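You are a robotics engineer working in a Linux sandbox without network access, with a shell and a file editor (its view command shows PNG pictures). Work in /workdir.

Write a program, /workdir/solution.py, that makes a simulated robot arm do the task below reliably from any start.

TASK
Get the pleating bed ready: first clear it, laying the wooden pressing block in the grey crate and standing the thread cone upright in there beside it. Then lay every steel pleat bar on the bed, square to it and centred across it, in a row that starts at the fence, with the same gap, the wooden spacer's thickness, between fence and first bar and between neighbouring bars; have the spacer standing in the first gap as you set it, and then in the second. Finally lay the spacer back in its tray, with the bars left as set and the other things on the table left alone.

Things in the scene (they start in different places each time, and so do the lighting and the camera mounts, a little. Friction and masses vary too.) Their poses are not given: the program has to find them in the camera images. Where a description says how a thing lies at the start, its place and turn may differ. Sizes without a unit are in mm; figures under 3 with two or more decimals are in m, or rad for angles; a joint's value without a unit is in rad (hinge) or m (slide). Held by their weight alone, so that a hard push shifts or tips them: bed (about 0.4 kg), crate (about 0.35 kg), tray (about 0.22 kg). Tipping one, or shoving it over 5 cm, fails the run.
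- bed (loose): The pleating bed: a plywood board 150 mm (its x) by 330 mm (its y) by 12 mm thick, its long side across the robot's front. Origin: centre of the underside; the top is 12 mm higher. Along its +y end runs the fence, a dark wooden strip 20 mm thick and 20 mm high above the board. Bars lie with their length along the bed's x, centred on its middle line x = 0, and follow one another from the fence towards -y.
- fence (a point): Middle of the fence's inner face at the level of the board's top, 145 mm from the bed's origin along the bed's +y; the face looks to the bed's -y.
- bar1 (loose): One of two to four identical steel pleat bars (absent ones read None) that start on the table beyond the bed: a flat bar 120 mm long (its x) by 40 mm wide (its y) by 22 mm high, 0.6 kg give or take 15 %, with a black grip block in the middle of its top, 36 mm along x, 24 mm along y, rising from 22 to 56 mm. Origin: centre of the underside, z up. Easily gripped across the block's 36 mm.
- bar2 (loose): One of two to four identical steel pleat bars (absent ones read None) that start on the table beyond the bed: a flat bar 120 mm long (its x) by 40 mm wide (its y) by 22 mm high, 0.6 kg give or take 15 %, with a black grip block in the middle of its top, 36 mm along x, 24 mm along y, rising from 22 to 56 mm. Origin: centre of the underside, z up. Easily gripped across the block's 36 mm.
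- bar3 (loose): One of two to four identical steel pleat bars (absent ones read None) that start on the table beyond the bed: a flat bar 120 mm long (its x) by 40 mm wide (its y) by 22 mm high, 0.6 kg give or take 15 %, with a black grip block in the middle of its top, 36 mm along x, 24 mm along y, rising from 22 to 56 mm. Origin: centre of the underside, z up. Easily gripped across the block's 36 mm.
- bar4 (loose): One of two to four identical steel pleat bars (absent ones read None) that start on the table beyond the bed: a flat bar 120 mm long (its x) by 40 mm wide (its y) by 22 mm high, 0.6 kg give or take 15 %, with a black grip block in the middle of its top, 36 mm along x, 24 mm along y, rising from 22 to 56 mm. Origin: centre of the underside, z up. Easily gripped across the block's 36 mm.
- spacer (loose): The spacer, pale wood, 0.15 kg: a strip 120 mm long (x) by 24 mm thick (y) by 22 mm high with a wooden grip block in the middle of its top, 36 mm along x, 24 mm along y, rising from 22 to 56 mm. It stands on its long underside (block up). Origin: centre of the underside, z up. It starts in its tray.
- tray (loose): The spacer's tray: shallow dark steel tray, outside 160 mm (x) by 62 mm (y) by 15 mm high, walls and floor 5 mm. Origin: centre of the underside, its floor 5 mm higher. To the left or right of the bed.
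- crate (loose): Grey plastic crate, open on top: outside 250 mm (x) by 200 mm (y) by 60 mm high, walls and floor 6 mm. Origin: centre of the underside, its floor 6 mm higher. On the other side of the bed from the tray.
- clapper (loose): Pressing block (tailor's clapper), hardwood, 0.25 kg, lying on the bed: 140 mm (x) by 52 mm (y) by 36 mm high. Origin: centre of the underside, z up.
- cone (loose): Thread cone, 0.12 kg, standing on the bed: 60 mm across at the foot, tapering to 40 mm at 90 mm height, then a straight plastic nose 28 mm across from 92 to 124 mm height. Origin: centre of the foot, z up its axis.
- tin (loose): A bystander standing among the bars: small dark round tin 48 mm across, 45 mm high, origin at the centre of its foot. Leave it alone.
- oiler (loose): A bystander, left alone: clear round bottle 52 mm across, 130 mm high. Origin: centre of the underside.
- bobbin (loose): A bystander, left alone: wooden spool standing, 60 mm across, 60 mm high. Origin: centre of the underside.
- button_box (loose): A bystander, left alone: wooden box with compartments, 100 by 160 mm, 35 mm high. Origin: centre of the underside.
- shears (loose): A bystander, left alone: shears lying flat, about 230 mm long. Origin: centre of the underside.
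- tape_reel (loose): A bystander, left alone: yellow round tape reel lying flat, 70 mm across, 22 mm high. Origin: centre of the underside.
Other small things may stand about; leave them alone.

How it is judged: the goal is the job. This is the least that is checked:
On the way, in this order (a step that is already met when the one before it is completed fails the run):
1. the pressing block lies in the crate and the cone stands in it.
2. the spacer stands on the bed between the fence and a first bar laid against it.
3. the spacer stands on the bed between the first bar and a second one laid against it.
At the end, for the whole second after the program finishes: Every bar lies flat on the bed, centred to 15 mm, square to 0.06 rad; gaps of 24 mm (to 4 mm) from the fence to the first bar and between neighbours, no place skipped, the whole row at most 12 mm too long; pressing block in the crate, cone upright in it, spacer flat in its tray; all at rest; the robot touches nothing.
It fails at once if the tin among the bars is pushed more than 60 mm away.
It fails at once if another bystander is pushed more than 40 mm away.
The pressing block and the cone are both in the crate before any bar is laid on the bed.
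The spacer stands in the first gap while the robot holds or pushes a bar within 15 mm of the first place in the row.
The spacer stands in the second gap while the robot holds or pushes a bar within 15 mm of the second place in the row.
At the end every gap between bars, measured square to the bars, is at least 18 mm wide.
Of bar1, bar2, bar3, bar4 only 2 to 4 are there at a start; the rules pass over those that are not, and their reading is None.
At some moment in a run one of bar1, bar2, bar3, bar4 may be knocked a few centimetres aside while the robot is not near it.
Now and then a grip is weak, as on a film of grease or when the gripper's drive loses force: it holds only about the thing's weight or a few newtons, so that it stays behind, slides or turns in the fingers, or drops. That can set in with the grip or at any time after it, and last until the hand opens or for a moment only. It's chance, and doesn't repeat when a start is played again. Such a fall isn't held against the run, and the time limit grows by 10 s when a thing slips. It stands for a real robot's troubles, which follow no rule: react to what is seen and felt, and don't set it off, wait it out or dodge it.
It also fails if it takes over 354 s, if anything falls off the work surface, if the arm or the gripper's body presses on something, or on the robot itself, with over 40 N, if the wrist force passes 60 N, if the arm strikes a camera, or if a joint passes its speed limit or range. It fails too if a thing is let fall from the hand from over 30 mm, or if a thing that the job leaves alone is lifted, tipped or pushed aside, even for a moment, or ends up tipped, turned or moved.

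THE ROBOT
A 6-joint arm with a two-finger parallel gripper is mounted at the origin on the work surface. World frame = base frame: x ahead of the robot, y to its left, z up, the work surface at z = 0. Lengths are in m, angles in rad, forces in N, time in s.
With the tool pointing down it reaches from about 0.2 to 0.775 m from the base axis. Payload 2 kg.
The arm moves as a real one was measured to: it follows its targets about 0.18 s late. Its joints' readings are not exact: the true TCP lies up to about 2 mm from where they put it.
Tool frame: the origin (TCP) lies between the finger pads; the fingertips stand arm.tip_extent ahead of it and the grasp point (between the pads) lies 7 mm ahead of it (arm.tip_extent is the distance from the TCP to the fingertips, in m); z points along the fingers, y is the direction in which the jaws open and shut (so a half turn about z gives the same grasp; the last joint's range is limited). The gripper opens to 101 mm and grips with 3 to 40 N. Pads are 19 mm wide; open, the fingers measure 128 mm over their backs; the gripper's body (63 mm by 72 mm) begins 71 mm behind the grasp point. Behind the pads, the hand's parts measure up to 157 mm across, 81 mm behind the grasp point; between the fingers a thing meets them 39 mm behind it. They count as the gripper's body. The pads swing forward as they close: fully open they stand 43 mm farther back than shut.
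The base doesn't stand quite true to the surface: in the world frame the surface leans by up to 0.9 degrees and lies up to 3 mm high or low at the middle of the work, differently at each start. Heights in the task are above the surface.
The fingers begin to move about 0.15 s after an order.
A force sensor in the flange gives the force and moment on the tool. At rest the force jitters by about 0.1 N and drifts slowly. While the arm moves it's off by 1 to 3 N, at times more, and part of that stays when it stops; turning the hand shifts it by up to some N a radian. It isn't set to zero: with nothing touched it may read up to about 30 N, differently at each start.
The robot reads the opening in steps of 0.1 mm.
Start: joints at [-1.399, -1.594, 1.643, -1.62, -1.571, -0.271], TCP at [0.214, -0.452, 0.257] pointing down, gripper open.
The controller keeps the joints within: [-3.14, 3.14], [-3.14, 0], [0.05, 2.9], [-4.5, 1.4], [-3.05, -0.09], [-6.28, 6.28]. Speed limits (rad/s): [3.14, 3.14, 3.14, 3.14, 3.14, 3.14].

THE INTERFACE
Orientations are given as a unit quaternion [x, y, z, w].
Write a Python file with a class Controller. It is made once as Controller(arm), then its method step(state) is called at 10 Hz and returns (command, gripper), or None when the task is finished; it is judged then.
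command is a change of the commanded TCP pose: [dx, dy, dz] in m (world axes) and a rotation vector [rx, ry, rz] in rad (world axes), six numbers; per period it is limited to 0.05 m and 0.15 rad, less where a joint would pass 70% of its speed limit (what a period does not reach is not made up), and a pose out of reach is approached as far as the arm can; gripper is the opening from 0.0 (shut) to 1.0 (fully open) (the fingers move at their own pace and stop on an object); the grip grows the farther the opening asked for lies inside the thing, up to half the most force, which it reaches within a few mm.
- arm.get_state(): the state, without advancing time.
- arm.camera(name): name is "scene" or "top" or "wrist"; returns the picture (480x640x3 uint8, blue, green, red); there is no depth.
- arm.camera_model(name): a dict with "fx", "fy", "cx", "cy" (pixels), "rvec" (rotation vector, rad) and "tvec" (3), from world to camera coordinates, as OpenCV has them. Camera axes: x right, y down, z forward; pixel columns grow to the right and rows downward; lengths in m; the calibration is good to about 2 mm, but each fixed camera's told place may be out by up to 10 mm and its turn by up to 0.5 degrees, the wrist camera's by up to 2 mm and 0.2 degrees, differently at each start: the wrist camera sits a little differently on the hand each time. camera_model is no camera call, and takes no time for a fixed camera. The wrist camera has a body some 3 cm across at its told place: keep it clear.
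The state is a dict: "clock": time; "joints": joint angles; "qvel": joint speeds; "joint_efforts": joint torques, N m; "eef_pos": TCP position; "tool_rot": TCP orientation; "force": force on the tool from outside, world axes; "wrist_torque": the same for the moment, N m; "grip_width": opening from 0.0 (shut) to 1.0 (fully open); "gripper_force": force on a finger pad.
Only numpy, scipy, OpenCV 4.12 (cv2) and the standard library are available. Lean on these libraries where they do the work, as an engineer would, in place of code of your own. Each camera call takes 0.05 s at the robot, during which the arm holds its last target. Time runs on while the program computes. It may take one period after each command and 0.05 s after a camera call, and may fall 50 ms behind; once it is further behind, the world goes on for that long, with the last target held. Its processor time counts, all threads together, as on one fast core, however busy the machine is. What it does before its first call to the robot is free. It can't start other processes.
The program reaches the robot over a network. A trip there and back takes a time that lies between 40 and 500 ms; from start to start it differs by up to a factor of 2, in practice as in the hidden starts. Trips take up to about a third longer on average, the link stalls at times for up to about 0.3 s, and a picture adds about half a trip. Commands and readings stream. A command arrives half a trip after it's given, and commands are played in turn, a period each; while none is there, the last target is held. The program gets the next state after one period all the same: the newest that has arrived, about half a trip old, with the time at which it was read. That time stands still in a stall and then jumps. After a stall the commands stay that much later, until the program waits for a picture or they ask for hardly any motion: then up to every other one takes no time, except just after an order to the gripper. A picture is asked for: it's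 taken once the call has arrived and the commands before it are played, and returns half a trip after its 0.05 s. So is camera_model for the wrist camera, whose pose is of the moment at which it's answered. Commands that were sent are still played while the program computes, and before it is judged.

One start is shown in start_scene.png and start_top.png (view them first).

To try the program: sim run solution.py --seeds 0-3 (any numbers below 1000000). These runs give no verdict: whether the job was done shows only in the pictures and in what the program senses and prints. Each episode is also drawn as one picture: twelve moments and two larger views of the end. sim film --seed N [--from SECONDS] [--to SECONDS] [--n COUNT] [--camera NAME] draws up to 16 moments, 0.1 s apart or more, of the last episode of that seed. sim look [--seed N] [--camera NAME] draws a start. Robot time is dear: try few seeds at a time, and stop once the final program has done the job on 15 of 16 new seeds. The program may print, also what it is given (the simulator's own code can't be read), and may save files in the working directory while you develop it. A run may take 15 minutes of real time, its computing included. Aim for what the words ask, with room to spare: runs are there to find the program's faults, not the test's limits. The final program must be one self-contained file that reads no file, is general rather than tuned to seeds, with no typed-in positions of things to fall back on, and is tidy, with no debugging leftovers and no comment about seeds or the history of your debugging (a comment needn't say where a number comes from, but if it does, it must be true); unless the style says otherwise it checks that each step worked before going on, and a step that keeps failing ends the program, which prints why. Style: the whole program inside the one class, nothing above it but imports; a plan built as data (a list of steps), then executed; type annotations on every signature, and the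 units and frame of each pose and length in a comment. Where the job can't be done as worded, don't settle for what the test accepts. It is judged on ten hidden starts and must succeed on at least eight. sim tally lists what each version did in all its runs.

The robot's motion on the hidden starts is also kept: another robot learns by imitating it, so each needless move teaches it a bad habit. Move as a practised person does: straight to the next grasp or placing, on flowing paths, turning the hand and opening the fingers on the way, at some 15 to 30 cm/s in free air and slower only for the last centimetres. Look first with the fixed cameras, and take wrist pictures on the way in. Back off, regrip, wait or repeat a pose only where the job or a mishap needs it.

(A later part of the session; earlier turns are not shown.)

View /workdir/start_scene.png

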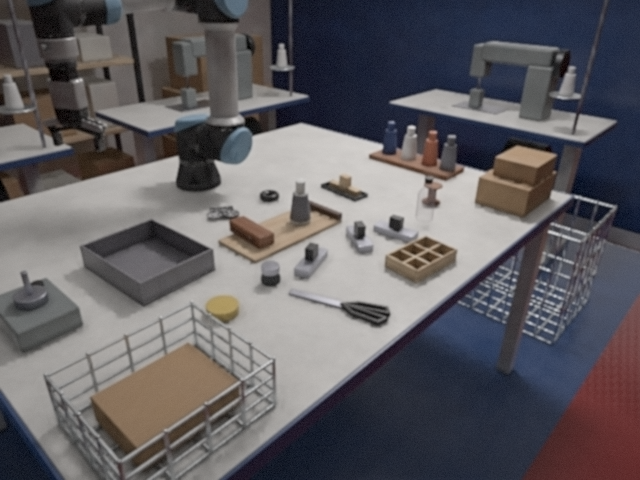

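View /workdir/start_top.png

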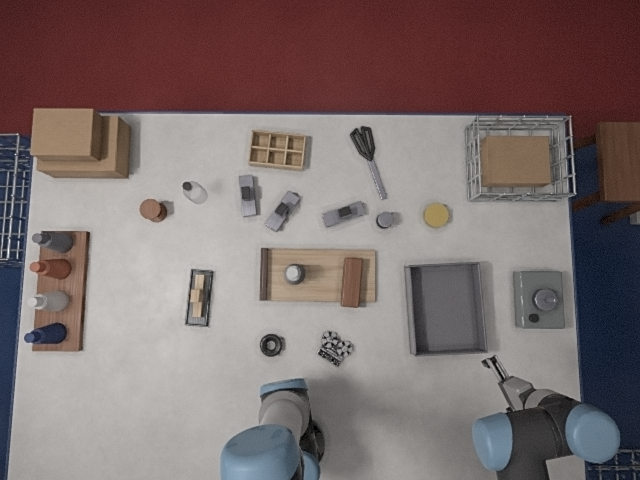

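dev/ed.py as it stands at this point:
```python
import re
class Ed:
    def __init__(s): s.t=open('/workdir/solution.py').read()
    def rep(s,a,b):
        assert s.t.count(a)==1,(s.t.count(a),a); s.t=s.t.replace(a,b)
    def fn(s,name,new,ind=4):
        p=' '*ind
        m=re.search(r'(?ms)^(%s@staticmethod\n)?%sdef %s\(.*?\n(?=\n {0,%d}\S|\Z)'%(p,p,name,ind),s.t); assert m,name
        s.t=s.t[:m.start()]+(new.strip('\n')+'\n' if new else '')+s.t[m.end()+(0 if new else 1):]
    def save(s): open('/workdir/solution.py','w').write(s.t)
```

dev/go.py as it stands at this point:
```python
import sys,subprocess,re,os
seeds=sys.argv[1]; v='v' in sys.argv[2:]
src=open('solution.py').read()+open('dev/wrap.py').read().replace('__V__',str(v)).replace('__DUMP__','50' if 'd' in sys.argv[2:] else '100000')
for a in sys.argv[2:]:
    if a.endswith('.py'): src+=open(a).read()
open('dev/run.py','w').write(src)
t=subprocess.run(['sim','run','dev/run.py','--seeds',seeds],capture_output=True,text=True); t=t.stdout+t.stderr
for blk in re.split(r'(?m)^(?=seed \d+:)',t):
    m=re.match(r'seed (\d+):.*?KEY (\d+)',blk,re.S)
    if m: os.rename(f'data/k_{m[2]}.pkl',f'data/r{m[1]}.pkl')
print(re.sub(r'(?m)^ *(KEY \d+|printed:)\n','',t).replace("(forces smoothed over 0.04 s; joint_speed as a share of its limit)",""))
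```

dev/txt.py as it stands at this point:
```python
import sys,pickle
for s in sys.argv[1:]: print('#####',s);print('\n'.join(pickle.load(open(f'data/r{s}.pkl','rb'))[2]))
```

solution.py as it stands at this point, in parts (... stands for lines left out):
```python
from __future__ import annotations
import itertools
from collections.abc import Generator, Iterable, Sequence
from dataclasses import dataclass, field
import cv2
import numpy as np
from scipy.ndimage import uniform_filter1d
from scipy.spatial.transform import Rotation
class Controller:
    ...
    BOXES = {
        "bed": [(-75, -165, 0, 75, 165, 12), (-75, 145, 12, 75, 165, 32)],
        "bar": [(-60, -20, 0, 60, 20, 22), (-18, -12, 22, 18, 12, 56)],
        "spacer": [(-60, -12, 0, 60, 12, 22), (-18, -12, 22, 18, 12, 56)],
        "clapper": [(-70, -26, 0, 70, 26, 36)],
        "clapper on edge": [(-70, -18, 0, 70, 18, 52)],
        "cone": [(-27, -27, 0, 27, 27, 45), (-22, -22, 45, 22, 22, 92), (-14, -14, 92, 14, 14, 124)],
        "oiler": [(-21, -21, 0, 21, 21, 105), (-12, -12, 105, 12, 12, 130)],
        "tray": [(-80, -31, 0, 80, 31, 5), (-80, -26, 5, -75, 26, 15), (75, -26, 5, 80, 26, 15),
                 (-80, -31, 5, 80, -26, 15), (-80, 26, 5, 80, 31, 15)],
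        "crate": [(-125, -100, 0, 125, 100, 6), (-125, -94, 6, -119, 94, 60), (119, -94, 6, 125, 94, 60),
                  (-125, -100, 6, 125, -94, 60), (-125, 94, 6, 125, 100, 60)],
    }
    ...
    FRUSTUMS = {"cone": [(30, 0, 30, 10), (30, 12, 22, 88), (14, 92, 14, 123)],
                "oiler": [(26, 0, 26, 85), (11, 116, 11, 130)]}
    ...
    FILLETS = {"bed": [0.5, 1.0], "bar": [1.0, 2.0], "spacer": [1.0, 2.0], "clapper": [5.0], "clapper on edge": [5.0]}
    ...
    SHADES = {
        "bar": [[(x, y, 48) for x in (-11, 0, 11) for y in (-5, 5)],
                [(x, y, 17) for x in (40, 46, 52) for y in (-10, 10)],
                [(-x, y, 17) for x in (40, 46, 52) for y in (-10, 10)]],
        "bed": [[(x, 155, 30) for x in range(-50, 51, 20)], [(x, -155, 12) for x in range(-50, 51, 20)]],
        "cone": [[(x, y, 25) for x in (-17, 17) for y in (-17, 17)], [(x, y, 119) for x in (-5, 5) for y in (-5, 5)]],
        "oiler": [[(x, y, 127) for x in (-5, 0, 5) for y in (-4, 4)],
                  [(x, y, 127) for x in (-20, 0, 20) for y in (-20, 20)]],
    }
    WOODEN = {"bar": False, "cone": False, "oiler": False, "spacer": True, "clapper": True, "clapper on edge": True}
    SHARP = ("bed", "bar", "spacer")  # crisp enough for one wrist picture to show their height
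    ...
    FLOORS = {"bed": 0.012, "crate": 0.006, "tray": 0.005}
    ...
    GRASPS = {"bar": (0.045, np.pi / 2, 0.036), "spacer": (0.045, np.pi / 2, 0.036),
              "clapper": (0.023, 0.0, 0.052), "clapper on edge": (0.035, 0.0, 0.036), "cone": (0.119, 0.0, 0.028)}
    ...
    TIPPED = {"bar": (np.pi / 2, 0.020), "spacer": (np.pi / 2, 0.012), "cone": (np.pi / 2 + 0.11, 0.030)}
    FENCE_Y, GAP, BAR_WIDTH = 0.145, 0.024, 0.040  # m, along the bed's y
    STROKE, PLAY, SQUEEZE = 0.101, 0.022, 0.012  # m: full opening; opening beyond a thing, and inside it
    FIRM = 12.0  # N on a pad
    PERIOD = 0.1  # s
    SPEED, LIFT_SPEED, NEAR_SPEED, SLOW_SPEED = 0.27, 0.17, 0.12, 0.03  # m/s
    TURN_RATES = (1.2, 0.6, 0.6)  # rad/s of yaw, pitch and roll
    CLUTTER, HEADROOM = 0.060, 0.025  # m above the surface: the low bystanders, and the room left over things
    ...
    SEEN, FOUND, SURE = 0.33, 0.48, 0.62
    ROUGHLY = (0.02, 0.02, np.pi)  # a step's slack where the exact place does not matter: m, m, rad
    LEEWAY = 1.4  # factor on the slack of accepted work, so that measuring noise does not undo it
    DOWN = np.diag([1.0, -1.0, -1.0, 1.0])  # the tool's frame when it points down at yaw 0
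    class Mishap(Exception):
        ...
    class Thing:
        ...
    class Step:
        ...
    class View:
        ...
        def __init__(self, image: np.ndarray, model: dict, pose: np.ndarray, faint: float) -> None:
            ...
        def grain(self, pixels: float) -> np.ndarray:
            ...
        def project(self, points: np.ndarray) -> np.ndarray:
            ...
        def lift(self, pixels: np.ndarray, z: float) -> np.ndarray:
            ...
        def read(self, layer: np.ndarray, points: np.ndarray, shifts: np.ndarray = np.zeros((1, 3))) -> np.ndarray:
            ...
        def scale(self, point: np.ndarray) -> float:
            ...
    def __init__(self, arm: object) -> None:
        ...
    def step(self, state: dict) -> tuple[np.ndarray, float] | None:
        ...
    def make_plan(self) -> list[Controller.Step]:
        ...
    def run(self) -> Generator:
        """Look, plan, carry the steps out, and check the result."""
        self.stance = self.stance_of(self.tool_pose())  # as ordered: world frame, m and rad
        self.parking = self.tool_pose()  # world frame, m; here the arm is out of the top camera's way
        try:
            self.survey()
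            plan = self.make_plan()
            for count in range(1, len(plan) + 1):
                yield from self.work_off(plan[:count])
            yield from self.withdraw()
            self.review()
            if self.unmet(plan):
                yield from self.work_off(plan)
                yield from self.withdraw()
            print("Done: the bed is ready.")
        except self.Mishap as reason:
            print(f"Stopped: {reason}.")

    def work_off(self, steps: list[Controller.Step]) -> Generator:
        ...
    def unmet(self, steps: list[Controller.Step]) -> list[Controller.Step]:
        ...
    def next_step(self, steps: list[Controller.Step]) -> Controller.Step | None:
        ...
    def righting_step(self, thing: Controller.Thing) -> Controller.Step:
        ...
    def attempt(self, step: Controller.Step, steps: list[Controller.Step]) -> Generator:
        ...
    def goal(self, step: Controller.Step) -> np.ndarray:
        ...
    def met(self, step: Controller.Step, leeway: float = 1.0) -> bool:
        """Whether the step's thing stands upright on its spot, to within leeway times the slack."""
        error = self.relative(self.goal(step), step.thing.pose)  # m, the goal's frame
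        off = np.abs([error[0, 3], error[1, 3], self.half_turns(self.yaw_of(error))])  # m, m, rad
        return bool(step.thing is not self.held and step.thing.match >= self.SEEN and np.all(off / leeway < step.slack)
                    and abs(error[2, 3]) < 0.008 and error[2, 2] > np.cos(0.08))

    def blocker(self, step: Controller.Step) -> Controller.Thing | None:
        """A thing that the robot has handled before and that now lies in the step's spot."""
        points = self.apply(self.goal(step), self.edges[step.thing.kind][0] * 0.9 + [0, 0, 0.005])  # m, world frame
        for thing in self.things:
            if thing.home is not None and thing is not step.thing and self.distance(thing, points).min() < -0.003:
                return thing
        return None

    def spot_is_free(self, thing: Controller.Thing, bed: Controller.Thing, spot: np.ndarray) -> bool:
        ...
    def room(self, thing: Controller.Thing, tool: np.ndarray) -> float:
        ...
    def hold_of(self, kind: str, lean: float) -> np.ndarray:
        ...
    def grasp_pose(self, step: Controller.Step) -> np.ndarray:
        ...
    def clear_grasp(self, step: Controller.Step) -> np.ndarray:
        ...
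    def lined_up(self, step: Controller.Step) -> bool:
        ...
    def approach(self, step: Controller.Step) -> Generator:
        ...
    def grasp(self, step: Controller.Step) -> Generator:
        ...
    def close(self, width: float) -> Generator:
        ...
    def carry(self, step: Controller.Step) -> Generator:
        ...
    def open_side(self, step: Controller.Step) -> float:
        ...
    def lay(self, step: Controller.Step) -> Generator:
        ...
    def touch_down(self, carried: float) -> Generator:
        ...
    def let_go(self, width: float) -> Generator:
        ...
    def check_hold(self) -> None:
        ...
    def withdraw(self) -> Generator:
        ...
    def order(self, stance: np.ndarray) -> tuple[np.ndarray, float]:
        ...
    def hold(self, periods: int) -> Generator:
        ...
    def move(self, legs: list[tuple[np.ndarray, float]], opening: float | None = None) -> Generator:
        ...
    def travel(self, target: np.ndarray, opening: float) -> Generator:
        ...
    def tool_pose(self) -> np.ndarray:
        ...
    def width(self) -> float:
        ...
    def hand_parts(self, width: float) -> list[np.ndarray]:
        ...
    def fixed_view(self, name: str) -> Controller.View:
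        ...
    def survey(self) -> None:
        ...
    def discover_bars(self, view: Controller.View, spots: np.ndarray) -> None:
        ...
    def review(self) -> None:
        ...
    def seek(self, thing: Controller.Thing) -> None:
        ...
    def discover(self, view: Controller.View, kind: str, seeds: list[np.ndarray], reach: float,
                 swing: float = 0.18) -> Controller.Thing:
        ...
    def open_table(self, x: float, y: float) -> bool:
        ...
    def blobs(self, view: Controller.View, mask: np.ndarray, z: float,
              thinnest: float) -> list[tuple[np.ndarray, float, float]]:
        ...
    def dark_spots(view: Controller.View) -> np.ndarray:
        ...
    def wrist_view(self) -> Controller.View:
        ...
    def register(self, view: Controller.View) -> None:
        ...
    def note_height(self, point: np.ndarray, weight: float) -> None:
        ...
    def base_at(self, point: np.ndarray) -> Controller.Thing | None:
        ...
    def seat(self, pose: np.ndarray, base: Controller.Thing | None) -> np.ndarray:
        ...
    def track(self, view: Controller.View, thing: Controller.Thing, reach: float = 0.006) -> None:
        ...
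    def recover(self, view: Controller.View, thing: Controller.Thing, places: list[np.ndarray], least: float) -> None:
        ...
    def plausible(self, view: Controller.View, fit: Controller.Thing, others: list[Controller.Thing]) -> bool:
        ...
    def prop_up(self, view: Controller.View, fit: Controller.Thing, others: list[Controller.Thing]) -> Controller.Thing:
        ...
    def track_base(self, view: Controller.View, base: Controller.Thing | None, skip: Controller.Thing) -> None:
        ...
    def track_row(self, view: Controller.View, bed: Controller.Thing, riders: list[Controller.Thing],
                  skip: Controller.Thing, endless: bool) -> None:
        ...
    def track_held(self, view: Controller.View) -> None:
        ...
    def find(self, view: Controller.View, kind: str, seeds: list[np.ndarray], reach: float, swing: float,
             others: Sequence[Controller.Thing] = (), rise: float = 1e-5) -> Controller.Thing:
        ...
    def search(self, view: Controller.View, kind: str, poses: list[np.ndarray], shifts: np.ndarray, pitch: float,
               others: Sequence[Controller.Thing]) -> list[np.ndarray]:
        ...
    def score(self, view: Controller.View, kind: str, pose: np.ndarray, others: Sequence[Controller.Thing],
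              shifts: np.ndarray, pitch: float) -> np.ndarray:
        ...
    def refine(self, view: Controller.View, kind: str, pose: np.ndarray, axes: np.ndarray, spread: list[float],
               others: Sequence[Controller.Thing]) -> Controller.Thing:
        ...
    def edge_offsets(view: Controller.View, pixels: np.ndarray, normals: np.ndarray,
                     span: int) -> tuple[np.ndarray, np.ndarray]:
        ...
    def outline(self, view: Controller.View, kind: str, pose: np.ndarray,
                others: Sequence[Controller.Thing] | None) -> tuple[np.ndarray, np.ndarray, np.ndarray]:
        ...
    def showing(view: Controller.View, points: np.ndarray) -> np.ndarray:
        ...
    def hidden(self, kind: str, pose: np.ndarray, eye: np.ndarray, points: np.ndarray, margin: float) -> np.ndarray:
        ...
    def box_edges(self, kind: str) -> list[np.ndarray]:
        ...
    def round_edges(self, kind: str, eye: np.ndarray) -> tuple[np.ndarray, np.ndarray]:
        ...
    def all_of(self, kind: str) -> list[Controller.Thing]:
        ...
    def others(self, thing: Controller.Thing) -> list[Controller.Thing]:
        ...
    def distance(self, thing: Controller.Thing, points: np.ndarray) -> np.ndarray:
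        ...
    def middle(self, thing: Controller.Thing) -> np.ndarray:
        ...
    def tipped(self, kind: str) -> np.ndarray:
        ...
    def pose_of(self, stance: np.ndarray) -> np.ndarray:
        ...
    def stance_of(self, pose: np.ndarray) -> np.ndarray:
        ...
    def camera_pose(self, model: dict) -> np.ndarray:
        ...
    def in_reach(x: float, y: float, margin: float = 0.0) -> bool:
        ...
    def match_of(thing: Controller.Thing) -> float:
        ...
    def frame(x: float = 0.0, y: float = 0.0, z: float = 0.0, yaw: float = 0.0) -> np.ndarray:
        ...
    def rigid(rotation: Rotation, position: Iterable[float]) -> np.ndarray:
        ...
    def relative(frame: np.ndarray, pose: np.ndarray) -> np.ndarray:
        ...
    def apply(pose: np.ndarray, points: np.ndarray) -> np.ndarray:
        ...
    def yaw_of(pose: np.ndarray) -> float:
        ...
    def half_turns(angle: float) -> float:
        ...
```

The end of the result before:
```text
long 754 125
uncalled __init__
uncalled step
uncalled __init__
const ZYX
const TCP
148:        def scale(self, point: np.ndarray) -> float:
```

```bash
cd /workdir/dev && cat > e3.py <<'E'
from ed import Ed
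e=Ed()
e.rep("""            print("Done: the bed is ready.")""","""            print(f"Done: the bed is ready, with gaps of {np.round(1000 * self.gaps(), 1).tolist()} mm.")""")
e.rep("""    def blocker(self""",'''    def gaps(self) -> np.ndarray:
        """The row's gaps as last measured, from the fence on: m, along the bed's y."""
        bed = self.all_of("bed")[0]
        middles = [self.relative(bed.pose, bar.pose)[1, 3] for bar in self.all_of("bar")]  # m, the bed's y
        return -np.diff([self.FENCE_Y + self.BAR_WIDTH / 2] + middles) - self.BAR_WIDTH

    def blocker(self''')
e.save()
E
python3 e3.py; cd ..; sim run solution.py --seeds 100-103 | tee data/v1.txt; sim tally | tail -2
```

```text
seed 100: ran (146.55 s, 91.72 s of it while the program computed)
  peaks (forces smoothed over 0.04 s; joint_speed as a share of its limit): {'wrist_N': 21.66, 'joint_speed': 0.39}
  printed:
    35.2 s, bar 1 onto the bed: the bar is not where it was expected.
    71.7 s, bar 1 onto the bed: the bar is not where it was expected.
    109.7 s, bar 1 onto the bed: the bar is not where it was expected.
    144.4 s, bar 1 onto the bed: the bar is not where it was expected.
    Stopped: 'bar 1 onto the bed' keeps failing: the bar is not where it was expected.
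seed 101: ran (79.88 s, 3.78 s of it while the program computed)
  peaks (forces smoothed over 0.04 s; joint_speed as a share of its limit): {'wrist_N': 15.03, 'joint_speed': 0.46}
  printed:
    Done: the bed is ready, with gaps of [23.4, 24.0, 22.5] mm.
seed 102: ran (71.54 s, 3.47 s of it while the program computed)
  peaks (forces smoothed over 0.04 s; joint_speed as a share of its limit): {'wrist_N': 15.55, 'joint_speed': 0.46}
  printed:
    41.1 s, bar 1 onto the bed: the bar did not come to rest on its spot.
    59.0 s, bar 2 onto the bed: the bar did not come to rest on its spot.
    Done: the bed is ready, with gaps of [23.6, 24.0] mm.
seed 103: ran (72.88 s, 3.38 s of it while the program computed)
  peaks (forces smoothed over 0.04 s; joint_speed as a share of its limit): {'wrist_N': 13.66, 'joint_speed': 0.5}
  printed:
    Done: the bed is ready, with gaps of [21.7, 23.7] mm.
seed 100 drawn, picture: /workdir/pics/film_89_100.png
seed 101 drawn, picture: /workdir/pics/film_89_101.png
seed 102 drawn, picture: /workdir/pics/film_89_102.png
seed 103 drawn, picture: /workdir/pics/film_89_103.png
4 run
version 15, dev/run.py: 4 runs, on seeds 10,12-13,15; peak wrist force 19 N, highest fall 0 mm, largest shift of a thing to be left alone 8 mm
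version 16, solution.py as it stands: 4 runs, on seeds 100-103; peak wrist force 22 N, highest fall 0 mm, largest shift of a thing to be left alone 0 mm
```

View /workdir/pics/film_89_100.png

View /workdir/pics/film_89_102.png

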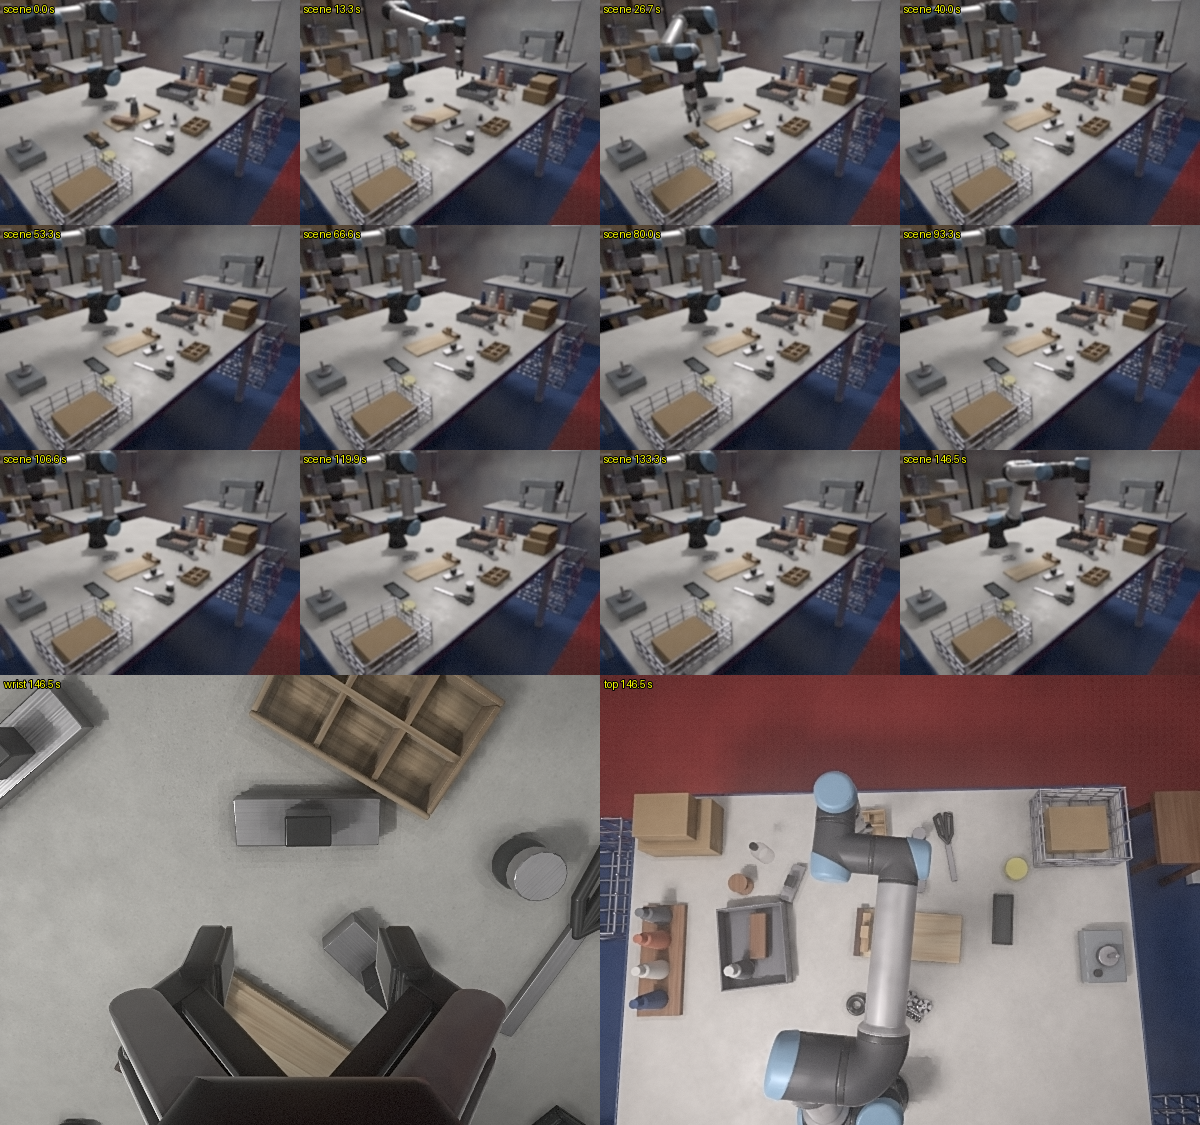

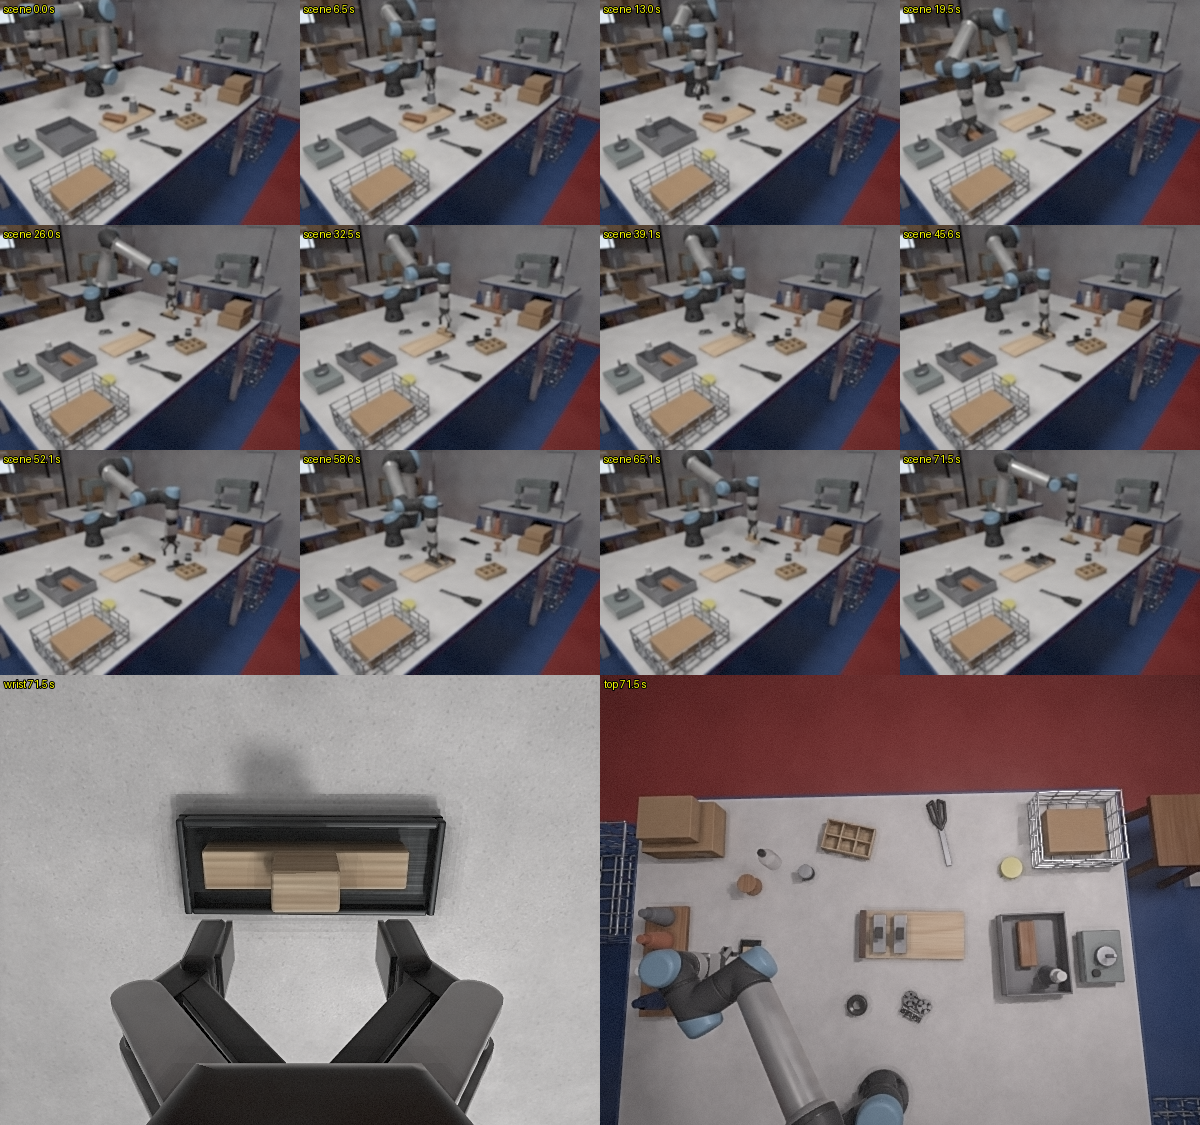

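```bash
cd /workdir && python3 dev/go.py 100,102,103; for n in 100 102 103; do echo "--- $n"; python3 dev/txt.py $n | awk '$1>20'; done
```

```text
seed 100: ran (80.14 s, 3.5 s of it while the program computed)
  peaks : {'wrist_N': 15.46, 'joint_speed': 0.38}
       wrist gaps [23.7 24.2 24.4] x [1.7 1.5 0.6] yaw [0.001 0.005 0.   ]
       top gaps [23.8 23.6 22.9]
    Done: the bed is ready, with gaps of [23.7, 23.7, 23.1] mm.
seed 102: ran (72.15 s, 3.59 s of it while the program computed)
  peaks : {'wrist_N': 18.05, 'joint_speed': 0.46}
    41.5 s, bar 1 onto the bed: the bar did not come to rest on its spot.
    59.3 s, bar 2 onto the bed: the bar did not come to rest on its spot.
       wrist gaps [24.  25.2] x [1.4 1. ] yaw [-0.006  0.002]
       top gaps [23.3 23.9]
    Done: the bed is ready, with gaps of [23.5, 23.9] mm.
seed 103: ran (72.68 s, 3.49 s of it while the program computed)
  peaks : {'wrist_N': 16.41, 'joint_speed': 0.5}
       wrist gaps [23.1 24. ] x [1.4 0.2] yaw [0.015 0.015]
       top gaps [21.8 23.7]
    Done: the bed is ready, with gaps of [21.8, 23.7] mm.
seed 100 drawn, picture: /workdir/pics/film_92_100.png
seed 102 drawn, picture: /workdir/pics/film_92_102.png
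seed 103 drawn, picture: /workdir/pics/film_92_103.png
3 run

--- 100
20.5    held clapper 0.71 [-1.1 -0.8 -0. ] [-0.     0.     0.014] settle 0.0 cpu 0.04
20.5    track crate 0.79 [ 0.4  1.9 -0.6] 0.002 cpu 0.03
22.2    touch after 0.7
22.7    track crate 0.79 [0.4 0.7 1.8] -0.002 cpu 0.02
22.7    track clapper 0.79 [ 0.2 -0.2 -0.3] -0.016 cpu 0.02
22.7    result [ 0.2 -0.2 -0.3] -0.016
22.7 == spacer into gap 1 lag 0.38 [10.4  5.9 -5.9]
26.7    track tray 0.70 [ 0.9 -5.9  0.8] -0.005 cpu 0.04
26.7    track spacer 0.81 [0.2 1.5 0.9] 0.002 cpu 0.07
31.2    held spacer 0.81 [-0.1  2.  -0.2] [-0.001  0.    -0.003] settle 0.0 cpu 0.06
31.2    track bed 0.81 [-0.4 -1.6  0.3] -0.002 cpu 0.02
33.3    touch after 1.9
33.8    track bed 0.78 [-0.6 -0.7  0.5] -0.002 cpu 0.02
33.8    track spacer 0.75 [0.7 1.1 0.4] 0.007 cpu 0.02
33.8    result [0.7 1.1 0.4] 0.007
33.8 == bar 1 onto the bed lag 0.38 [10.4  3.5 -5.2]
35.6    track bar 0.63 [13.1 35.1 -2.3] -0.062 cpu 0.09
39.9    held bar 0.63 [-0.1 -3.9  0.6] [-0.002 -0.    -0.003] settle 0.0 cpu 0.06
39.9    track bed 0.92 [ 0.4  0.8 -0.2] -0.003 cpu 0.02
39.9    track spacer 0.80 [-0.4 -0.5  0.7] -0.005 cpu 0.02
42.3    touch after 2.9
42.8    track bed 0.91 [-0.4  1.6  0.4] 0.005 cpu 0.02
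42.8    track spacer 0.85 [ 0.1 -0.6 -0.1] -0.002 cpu 0.02
42.8    track bar 0.73 [ 1.8 -0.4  0.5] 0.010 cpu 0.03
42.8    result [ 1.8 -0.5  0.5] 0.010
42.8 == spacer into gap 2 lag 0.38 [-3.9  1.9  1.4]
44.0    track bed 0.85 [0.7 0.6 0.5] 0.006 cpu 0.02
44.0    track spacer 0.83 [-0.2  0.7 -0.1] -0.006 cpu 0.07
47.2    held spacer 0.83 [ 0.6 -1.6 -0.7] [-0.001 -0.    -0.001] settle 0.0 cpu 0.04
47.2    track bed 0.83 [-0.1  0.1 -1.1] -0.009 cpu 0.02
47.2    track bar 0.85 [ 0.1 -1.  -0.9] -0.006 cpu 0.02
49.0    touch after 0.8
49.5    track bed 0.89 [-0.  -0.9  0.6] 0.004 cpu 0.02
49.5    track bar 0.85 [-0.   0.7 -0.5] -0.004 cpu 0.03
49.5    track spacer 0.63 [0.6 0.8 1. ] 0.009 cpu 0.02
49.5    result [0.6 0.8 1. ] 0.009
49.5 == bar 2 onto the bed lag 0.38 [-4.2  1.7  1.7]
51.9    track bar 0.68 [-2.  -3.8 -1.7] -0.034 cpu 0.08
56.1    held bar 0.68 [0.1 0.8 1.1] [-0.001 -0.    -0.016] settle 0.0 cpu 0.06
56.1    track bed 0.89 [ 0.8  0.  -0.7] -0.002 cpu 0.02
56.1    track spacer 0.81 [ 0.7 -0.1 -0.2] -0.004 cpu 0.02
56.1    track bar 0.91 [ 0.9  0.6 -1.2] -0.004 cpu 0.03
58.4    touch after 2.7
58.9    track bed 0.91 [ 0.4 -0.  -0.1] -0.001 cpu 0.02
58.9    track spacer 0.80 [-0.3  0.4  0.3] 0.008 cpu 0.02
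58.9    track bar 0.92 [-0.5  0.7  1.5] 0.011 cpu 0.03
58.9    track bar 0.74 [ 0.6 -0.   0.4] 0.012 cpu 0.02
58.9    result [ 0.6 -0.2  0.4] 0.012
58.9 == bar 3 onto the bed lag 0.38 [-5.9  1.7  2.4]
61.5    track bar 0.74 [ 1.7 -0.9 -1.7] -0.016 cpu 0.09
66.2    held bar 0.74 [ 0.2 -2.5  0.7] [ 0.    -0.    -0.011] settle 0.0 cpu 0.06
66.2    track bed 0.91 [ 1.6 -0.  -0.5] -0.002 cpu 0.02
66.2    track bar 0.89 [ 1.3 -0.3 -2.3] -0.009 cpu 0.03
68.6    touch after 3.0
69.1    track bed 0.92 [ 1.2 -0.  -0. ] -0.001 cpu 0.02
69.1    track bar 0.87 [-0.5  0.4  1.7] 0.001 cpu 0.03
69.1    track bar 0.83 [ 0.6 -0.4 -0. ] 0.000 cpu 0.02
69.1    result [ 0.6 -0.4 -0. ] 0.000
69.1 == spacer into the tray lag 0.38 [-7.6  1.5  3.1]
70.6    track bed 0.86 [ 0.2  1.2 -0.1] -0.000 cpu 0.02
70.6    track bar 0.86 [-0.6  1.1 -0.4] -0.006 cpu 0.03
70.6    track spacer 0.82 [-0.6  0.1  0. ] -0.002 cpu 0.08
75.0    held spacer 0.82 [ 0.6 -2.7  0. ] [ 0.     0.    -0.004] settle 0.0 cpu 0.05
75.0    track tray 0.69 [ 0.2  1.8 -1. ] -0.000 cpu 0.02
76.9    touch after 1.4
77.4    track tray 0.67 [-0.3 -0.1  0.8] -0.006 cpu 0.02
77.4    track spacer 0.80 [ 0.4 -0.2  2.1] 0.005 cpu 0.02
77.4    result [ 0.4 -0.2  2.1] 0.005
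--- 102
20.9    touch after 4.6
21.4    track crate 0.89 [-0.1  1.2 -0.5] -0.000 cpu 0.02
21.4    track clapper 0.78 [ 0.3 -1.5  0.2] 0.001 cpu 0.02
21.4    result [ 0.3 -1.5  0.2] 0.001
21.4 == spacer into gap 1 lag 0.36 [ 1.1  6.2 -6. ]
25.8    track tray 0.79 [ 2.4 -3.3  4.6] -0.043 cpu 0.04
25.8    track spacer 0.80 [-0.1 -0.9  1.5] 0.023 cpu 0.08
30.2    held spacer 0.80 [ 0.6 -1.7 -0.4] [-0.002 -0.    -0.007] settle 0.0 cpu 0.06
30.2    track bed 0.83 [-3.1 -1.4  0.4] -0.012 cpu 0.02
32.1    touch after 1.4
32.5    track bed 0.88 [-0.2 -0.1  0.4] 0.003 cpu 0.02
32.5    track spacer 0.66 [0.8 0.3 0.3] 0.002 cpu 0.02
32.5    result [0.8 0.3 0.3] 0.002
32.5 == bar 1 onto the bed lag 0.36 [-2.3  9.5 -3.2]
34.7    track bar 0.72 [-3.1 -1.3 -2.3] -0.004 cpu 0.09
38.8    held bar 0.72 [0.1 1.  2.3] [ 0. -0.  0.] settle 0.0 cpu 0.07
38.8    track bed 0.88 [ 1.1  0.6 -0.4] 0.002 cpu 0.02
38.8    track spacer 0.77 [ 0.  -0.3  0.2] -0.006 cpu 0.02
40.9    touch after 1.9
41.5    track bed 0.92 [-0.7  1.2  0.5] 0.001 cpu 0.02
41.5    track spacer 0.70 [ 0.  -0.3  0.4] 0.003 cpu 0.02
41.5    track bar 0.26 [ 0. -0. -0.] -0.000 cpu 0.11
41.5    result [ 0.  -0.3  0. ] 0.000
41.5 == bar 1 onto the bed lag 0.36 [-4.6  9.9 -2.1]
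43.1    track bed 0.86 [ 1.  -0.3  1.3] 0.004 cpu 0.03
43.1    track spacer 0.85 [ 0.2 -0.3 -0. ] -0.005 cpu 0.02
43.1    track bar 0.91 [ 1.3 -0.7 -0.9] -0.004 cpu 0.09
43.1    result [ 1.5 -1.7 -0.9] -0.004
43.1 == spacer into gap 2 lag 0.36 [-4.2 10.1 -2.1]
44.4    track bed 0.88 [-1.  -0.8 -2.5] -0.005 cpu 0.02
44.4    track spacer 0.80 [-0.2  1.6 -0.6] 0.005 cpu 0.08
47.6    held spacer 0.80 [ 0.8 -0.9  1.4] [-0.    -0.    -0.007] settle 0.0 cpu 0.05
47.6    track bed 0.91 [1.  0.5 0.7] 0.002 cpu 0.02
47.6    track bar 0.92 [-0.1  1.1 -0.4] -0.001 cpu 0.03
49.6    touch after 1.4
50.0    track bed 0.94 [-0.4  0.4  0.4] 0.000 cpu 0.02
50.0    track bar 0.85 [ 0.  -0.3  1. ] 0.001 cpu 0.03
50.0    track spacer 0.58 [-0.  0.  0.] -0.000 cpu 0.09
50.0    result [-0. -0. -0.] 0.000
50.0 == bar 2 onto the bed lag 0.36 [-4.4  9.9 -2.2]
52.2    track bar 0.65 [ 37.6 -19.8   1.2] -0.009 cpu 0.08
56.5    held bar 0.65 [0.2 0.7 0.9] [ 0.    -0.    -0.003] settle 0.0 cpu 0.06
56.5    track bed 0.93 [ 0.6  0.  -0.3] -0.002 cpu 0.02
56.5    track spacer 0.65 [1.3 0.3 0.4] 0.015 cpu 0.02
56.5    track bar 0.92 [ 0.7  0.5 -0.8] 0.002 cpu 0.03
58.8    touch after 2.9
59.3    track bed 0.93 [ 0.2 -0.   0.3] -0.002 cpu 0.02
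59.3    track spacer 0.74 [-0.2  1.   0.1] -0.013 cpu 0.03
59.3    track bar 0.92 [-0.4  0.4  1. ] 0.008 cpu 0.03
59.3    track bar 0.26 [0. 0. 0.] -0.000 cpu 0.11
59.3    result [-0.   0.6  0. ] 0.000
59.3 == bar 2 onto the bed lag 0.36 [-4.5  9.9 -2.2]
61.0    track bed 0.79 [ 1.  -1.6  2.2] 0.001 cpu 0.03
61.0    track spacer 0.85 [ 0.5 -0.   0.9] 0.000 cpu 0.02
61.0    track bar 0.88 [ 0.5  0.2 -0.6] -0.008 cpu 0.03
61.0    track bar 0.90 [ 0.9 -1.2 -0.8] 0.002 cpu 0.09
61.0    result [ 1.  -1.2 -0.8] 0.002
61.0 == spacer into the tray lag 0.36 [-4.4  9.8 -2.2]
62.3    track bed 0.93 [ 0.6 -0.9 -1.8] 0.001 cpu 0.02
62.3    track bar 0.87 [-0.9  0.9 -1.2] -0.003 cpu 0.03
62.3    track spacer 0.77 [-0.9 -0.2 -1.4] 0.010 cpu 0.08
66.9    held spacer 0.77 [0.8 0.1 2.2] [ 0.    -0.    -0.015] settle 0.0 cpu 0.05
66.9    track tray 0.82 [-0.   2.5  0.9] -0.005 cpu 0.02
69.1    touch after 3.1
69.5    track tray 0.81 [ 0.  -3.3  0.1] 0.007 cpu 0.02
69.5    track spacer 0.82 [-0.3  3.4  0.3] 0.001 cpu 0.02
69.5    result [-0.3  3.4  0.3] 0.001
--- 103
22.6    touch after 4.7
23.2    track crate 0.91 [-0.4 -0.5 -0.2] -0.000 cpu 0.02
23.2    track clapper 0.71 [26.   0.7  0.5] 0.000 cpu 0.08
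23.2    result [26.   0.7  0.5] 0.000
23.2 == spacer into gap 1 lag 0.39 [-3.5  1.4 -2.7]
27.5    track tray 0.63 [  1.9 -11.   -1.2] 0.008 cpu 0.03
27.5    track spacer 0.81 [-0.5  2.3  1.4] -0.021 cpu 0.07
32.3    held spacer 0.81 [ 1.5  2.4 -0.4] [-0.001  0.    -0.004] settle 0.0 cpu 0.06
32.3    track bed 0.89 [0.9 1.6 1.2] -0.003 cpu 0.02
34.2    touch after 1.2
34.8    track bed 0.76 [-0.  -1.3  0.5] 0.002 cpu 0.02
34.8    track spacer 0.64 [0.3 1.6 1.4] -0.002 cpu 0.02
34.8    result [0.3 1.6 1.4] -0.002
34.8 == bar 1 onto the bed lag 0.39 [-4.1  0.4 -2. ]
36.9    track bar 0.62 [ 7.  -1.6 -1.2] -0.026 cpu 0.10
40.9    held bar 0.62 [ 1.5 -1.2  1. ] [ 0.    -0.    -0.014] settle 0.0 cpu 0.06
40.9    track bed 0.93 [ 0.8  1.1 -0.6] 0.002 cpu 0.02
40.9    track spacer 0.77 [-0.  -1.1  0.1] -0.000 cpu 0.02
43.2    touch after 2.5
43.8    track bed 0.92 [-0.3  2.2  0.4] 0.007 cpu 0.02
43.8    track spacer 0.80 [-0.1 -0.4  0.1] -0.000 cpu 0.02
43.8    track bar 0.74 [ 1.4 -0.9  0. ] 0.008 cpu 0.03
43.8    result [ 1.4 -0.7  0. ] 0.008
43.8 == spacer into gap 2 lag 0.39 [-4.4  0.5 -1.9]
45.1    track bed 0.80 [0.  0.2 0.4] 0.003 cpu 0.02
45.1    track spacer 0.81 [ 0.2  1.  -0.5] -0.003 cpu 0.08
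48.3    held spacer 0.81 [ 2.1 -2.  -1.1] [-0.001 -0.001 -0.002] settle 0.0 cpu 0.05
48.3    track bed 0.83 [ 1.2  0.1 -1.1] 0.002 cpu 0.02
48.3    track bar 0.85 [ 0.  -0.4 -0.7] -0.011 cpu 0.03
50.3    touch after 1.3
51.0    track bed 0.88 [-0.6 -0.4  0.6] -0.002 cpu 0.02
51.0    track bar 0.87 [-0.   0.5  0.2] 0.004 cpu 0.03
51.0    track spacer 0.56 [-0. -0.  0.] -0.000 cpu 0.09
51.0    result [0. 0. 0.] 0.000
51.0 == bar 2 onto the bed lag 0.39 [-4.2  0.5 -2.1]
53.4    track bar 0.61 [43.4  3.4 -0.1] 0.047 cpu 0.08
57.9    held bar 0.61 [ 1.4 -0.8  0.8] [ 0.    -0.    -0.011] settle 0.0 cpu 0.06
57.9    track bed 0.90 [ 0.4  0.  -0.4] -0.003 cpu 0.02
57.9    track spacer 0.80 [1.1 0.2 1.1] 0.009 cpu 0.02
57.9    track bar 0.89 [ 0.8 -0.1 -0.3] 0.013 cpu 0.03
60.5    touch after 3.2
61.1    track bed 0.92 [ 0.3  0.  -0.3] -0.001 cpu 0.02
61.1    track spacer 0.85 [-0.2  1.6  0. ] 0.001 cpu 0.02
61.1    track bar 0.89 [-0.4  1.6  0.6] 0.004 cpu 0.03
61.1    track bar 0.64 [ 0.2 -0.3  0.2] 0.015 cpu 0.02
61.1    result [ 0.2 -0.   0.2] 0.015
61.1 == spacer into the tray lag 0.39 [-4.2  0.6 -2.2]
62.4    track bed 0.88 [ 0.1 -0.3 -0.1] -0.000 cpu 0.02
62.4    track bar 0.85 [-0.3  1.4 -0. ] -0.002 cpu 0.03
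62.4    track spacer 0.82 [-0.2 -0.1 -0.3] -0.003 cpu 0.08
67.2    held spacer 0.82 [ 2.1 -1.4 -0.5] [-0.001 -0.    -0.001] settle 0.0 cpu 0.05
67.2    track tray 0.71 [0.  2.5 0.2] -0.002 cpu 0.02
69.3    touch after 2.8
70.0    track tray 0.64 [-0.1  0.1  0.3] 0.001 cpu 0.02
70.0    track spacer 0.80 [ 0.2 -0.5  1.1] 0.001 cpu 0.02
70.0    result [ 0.2 -0.5  1.1] 0.001
```

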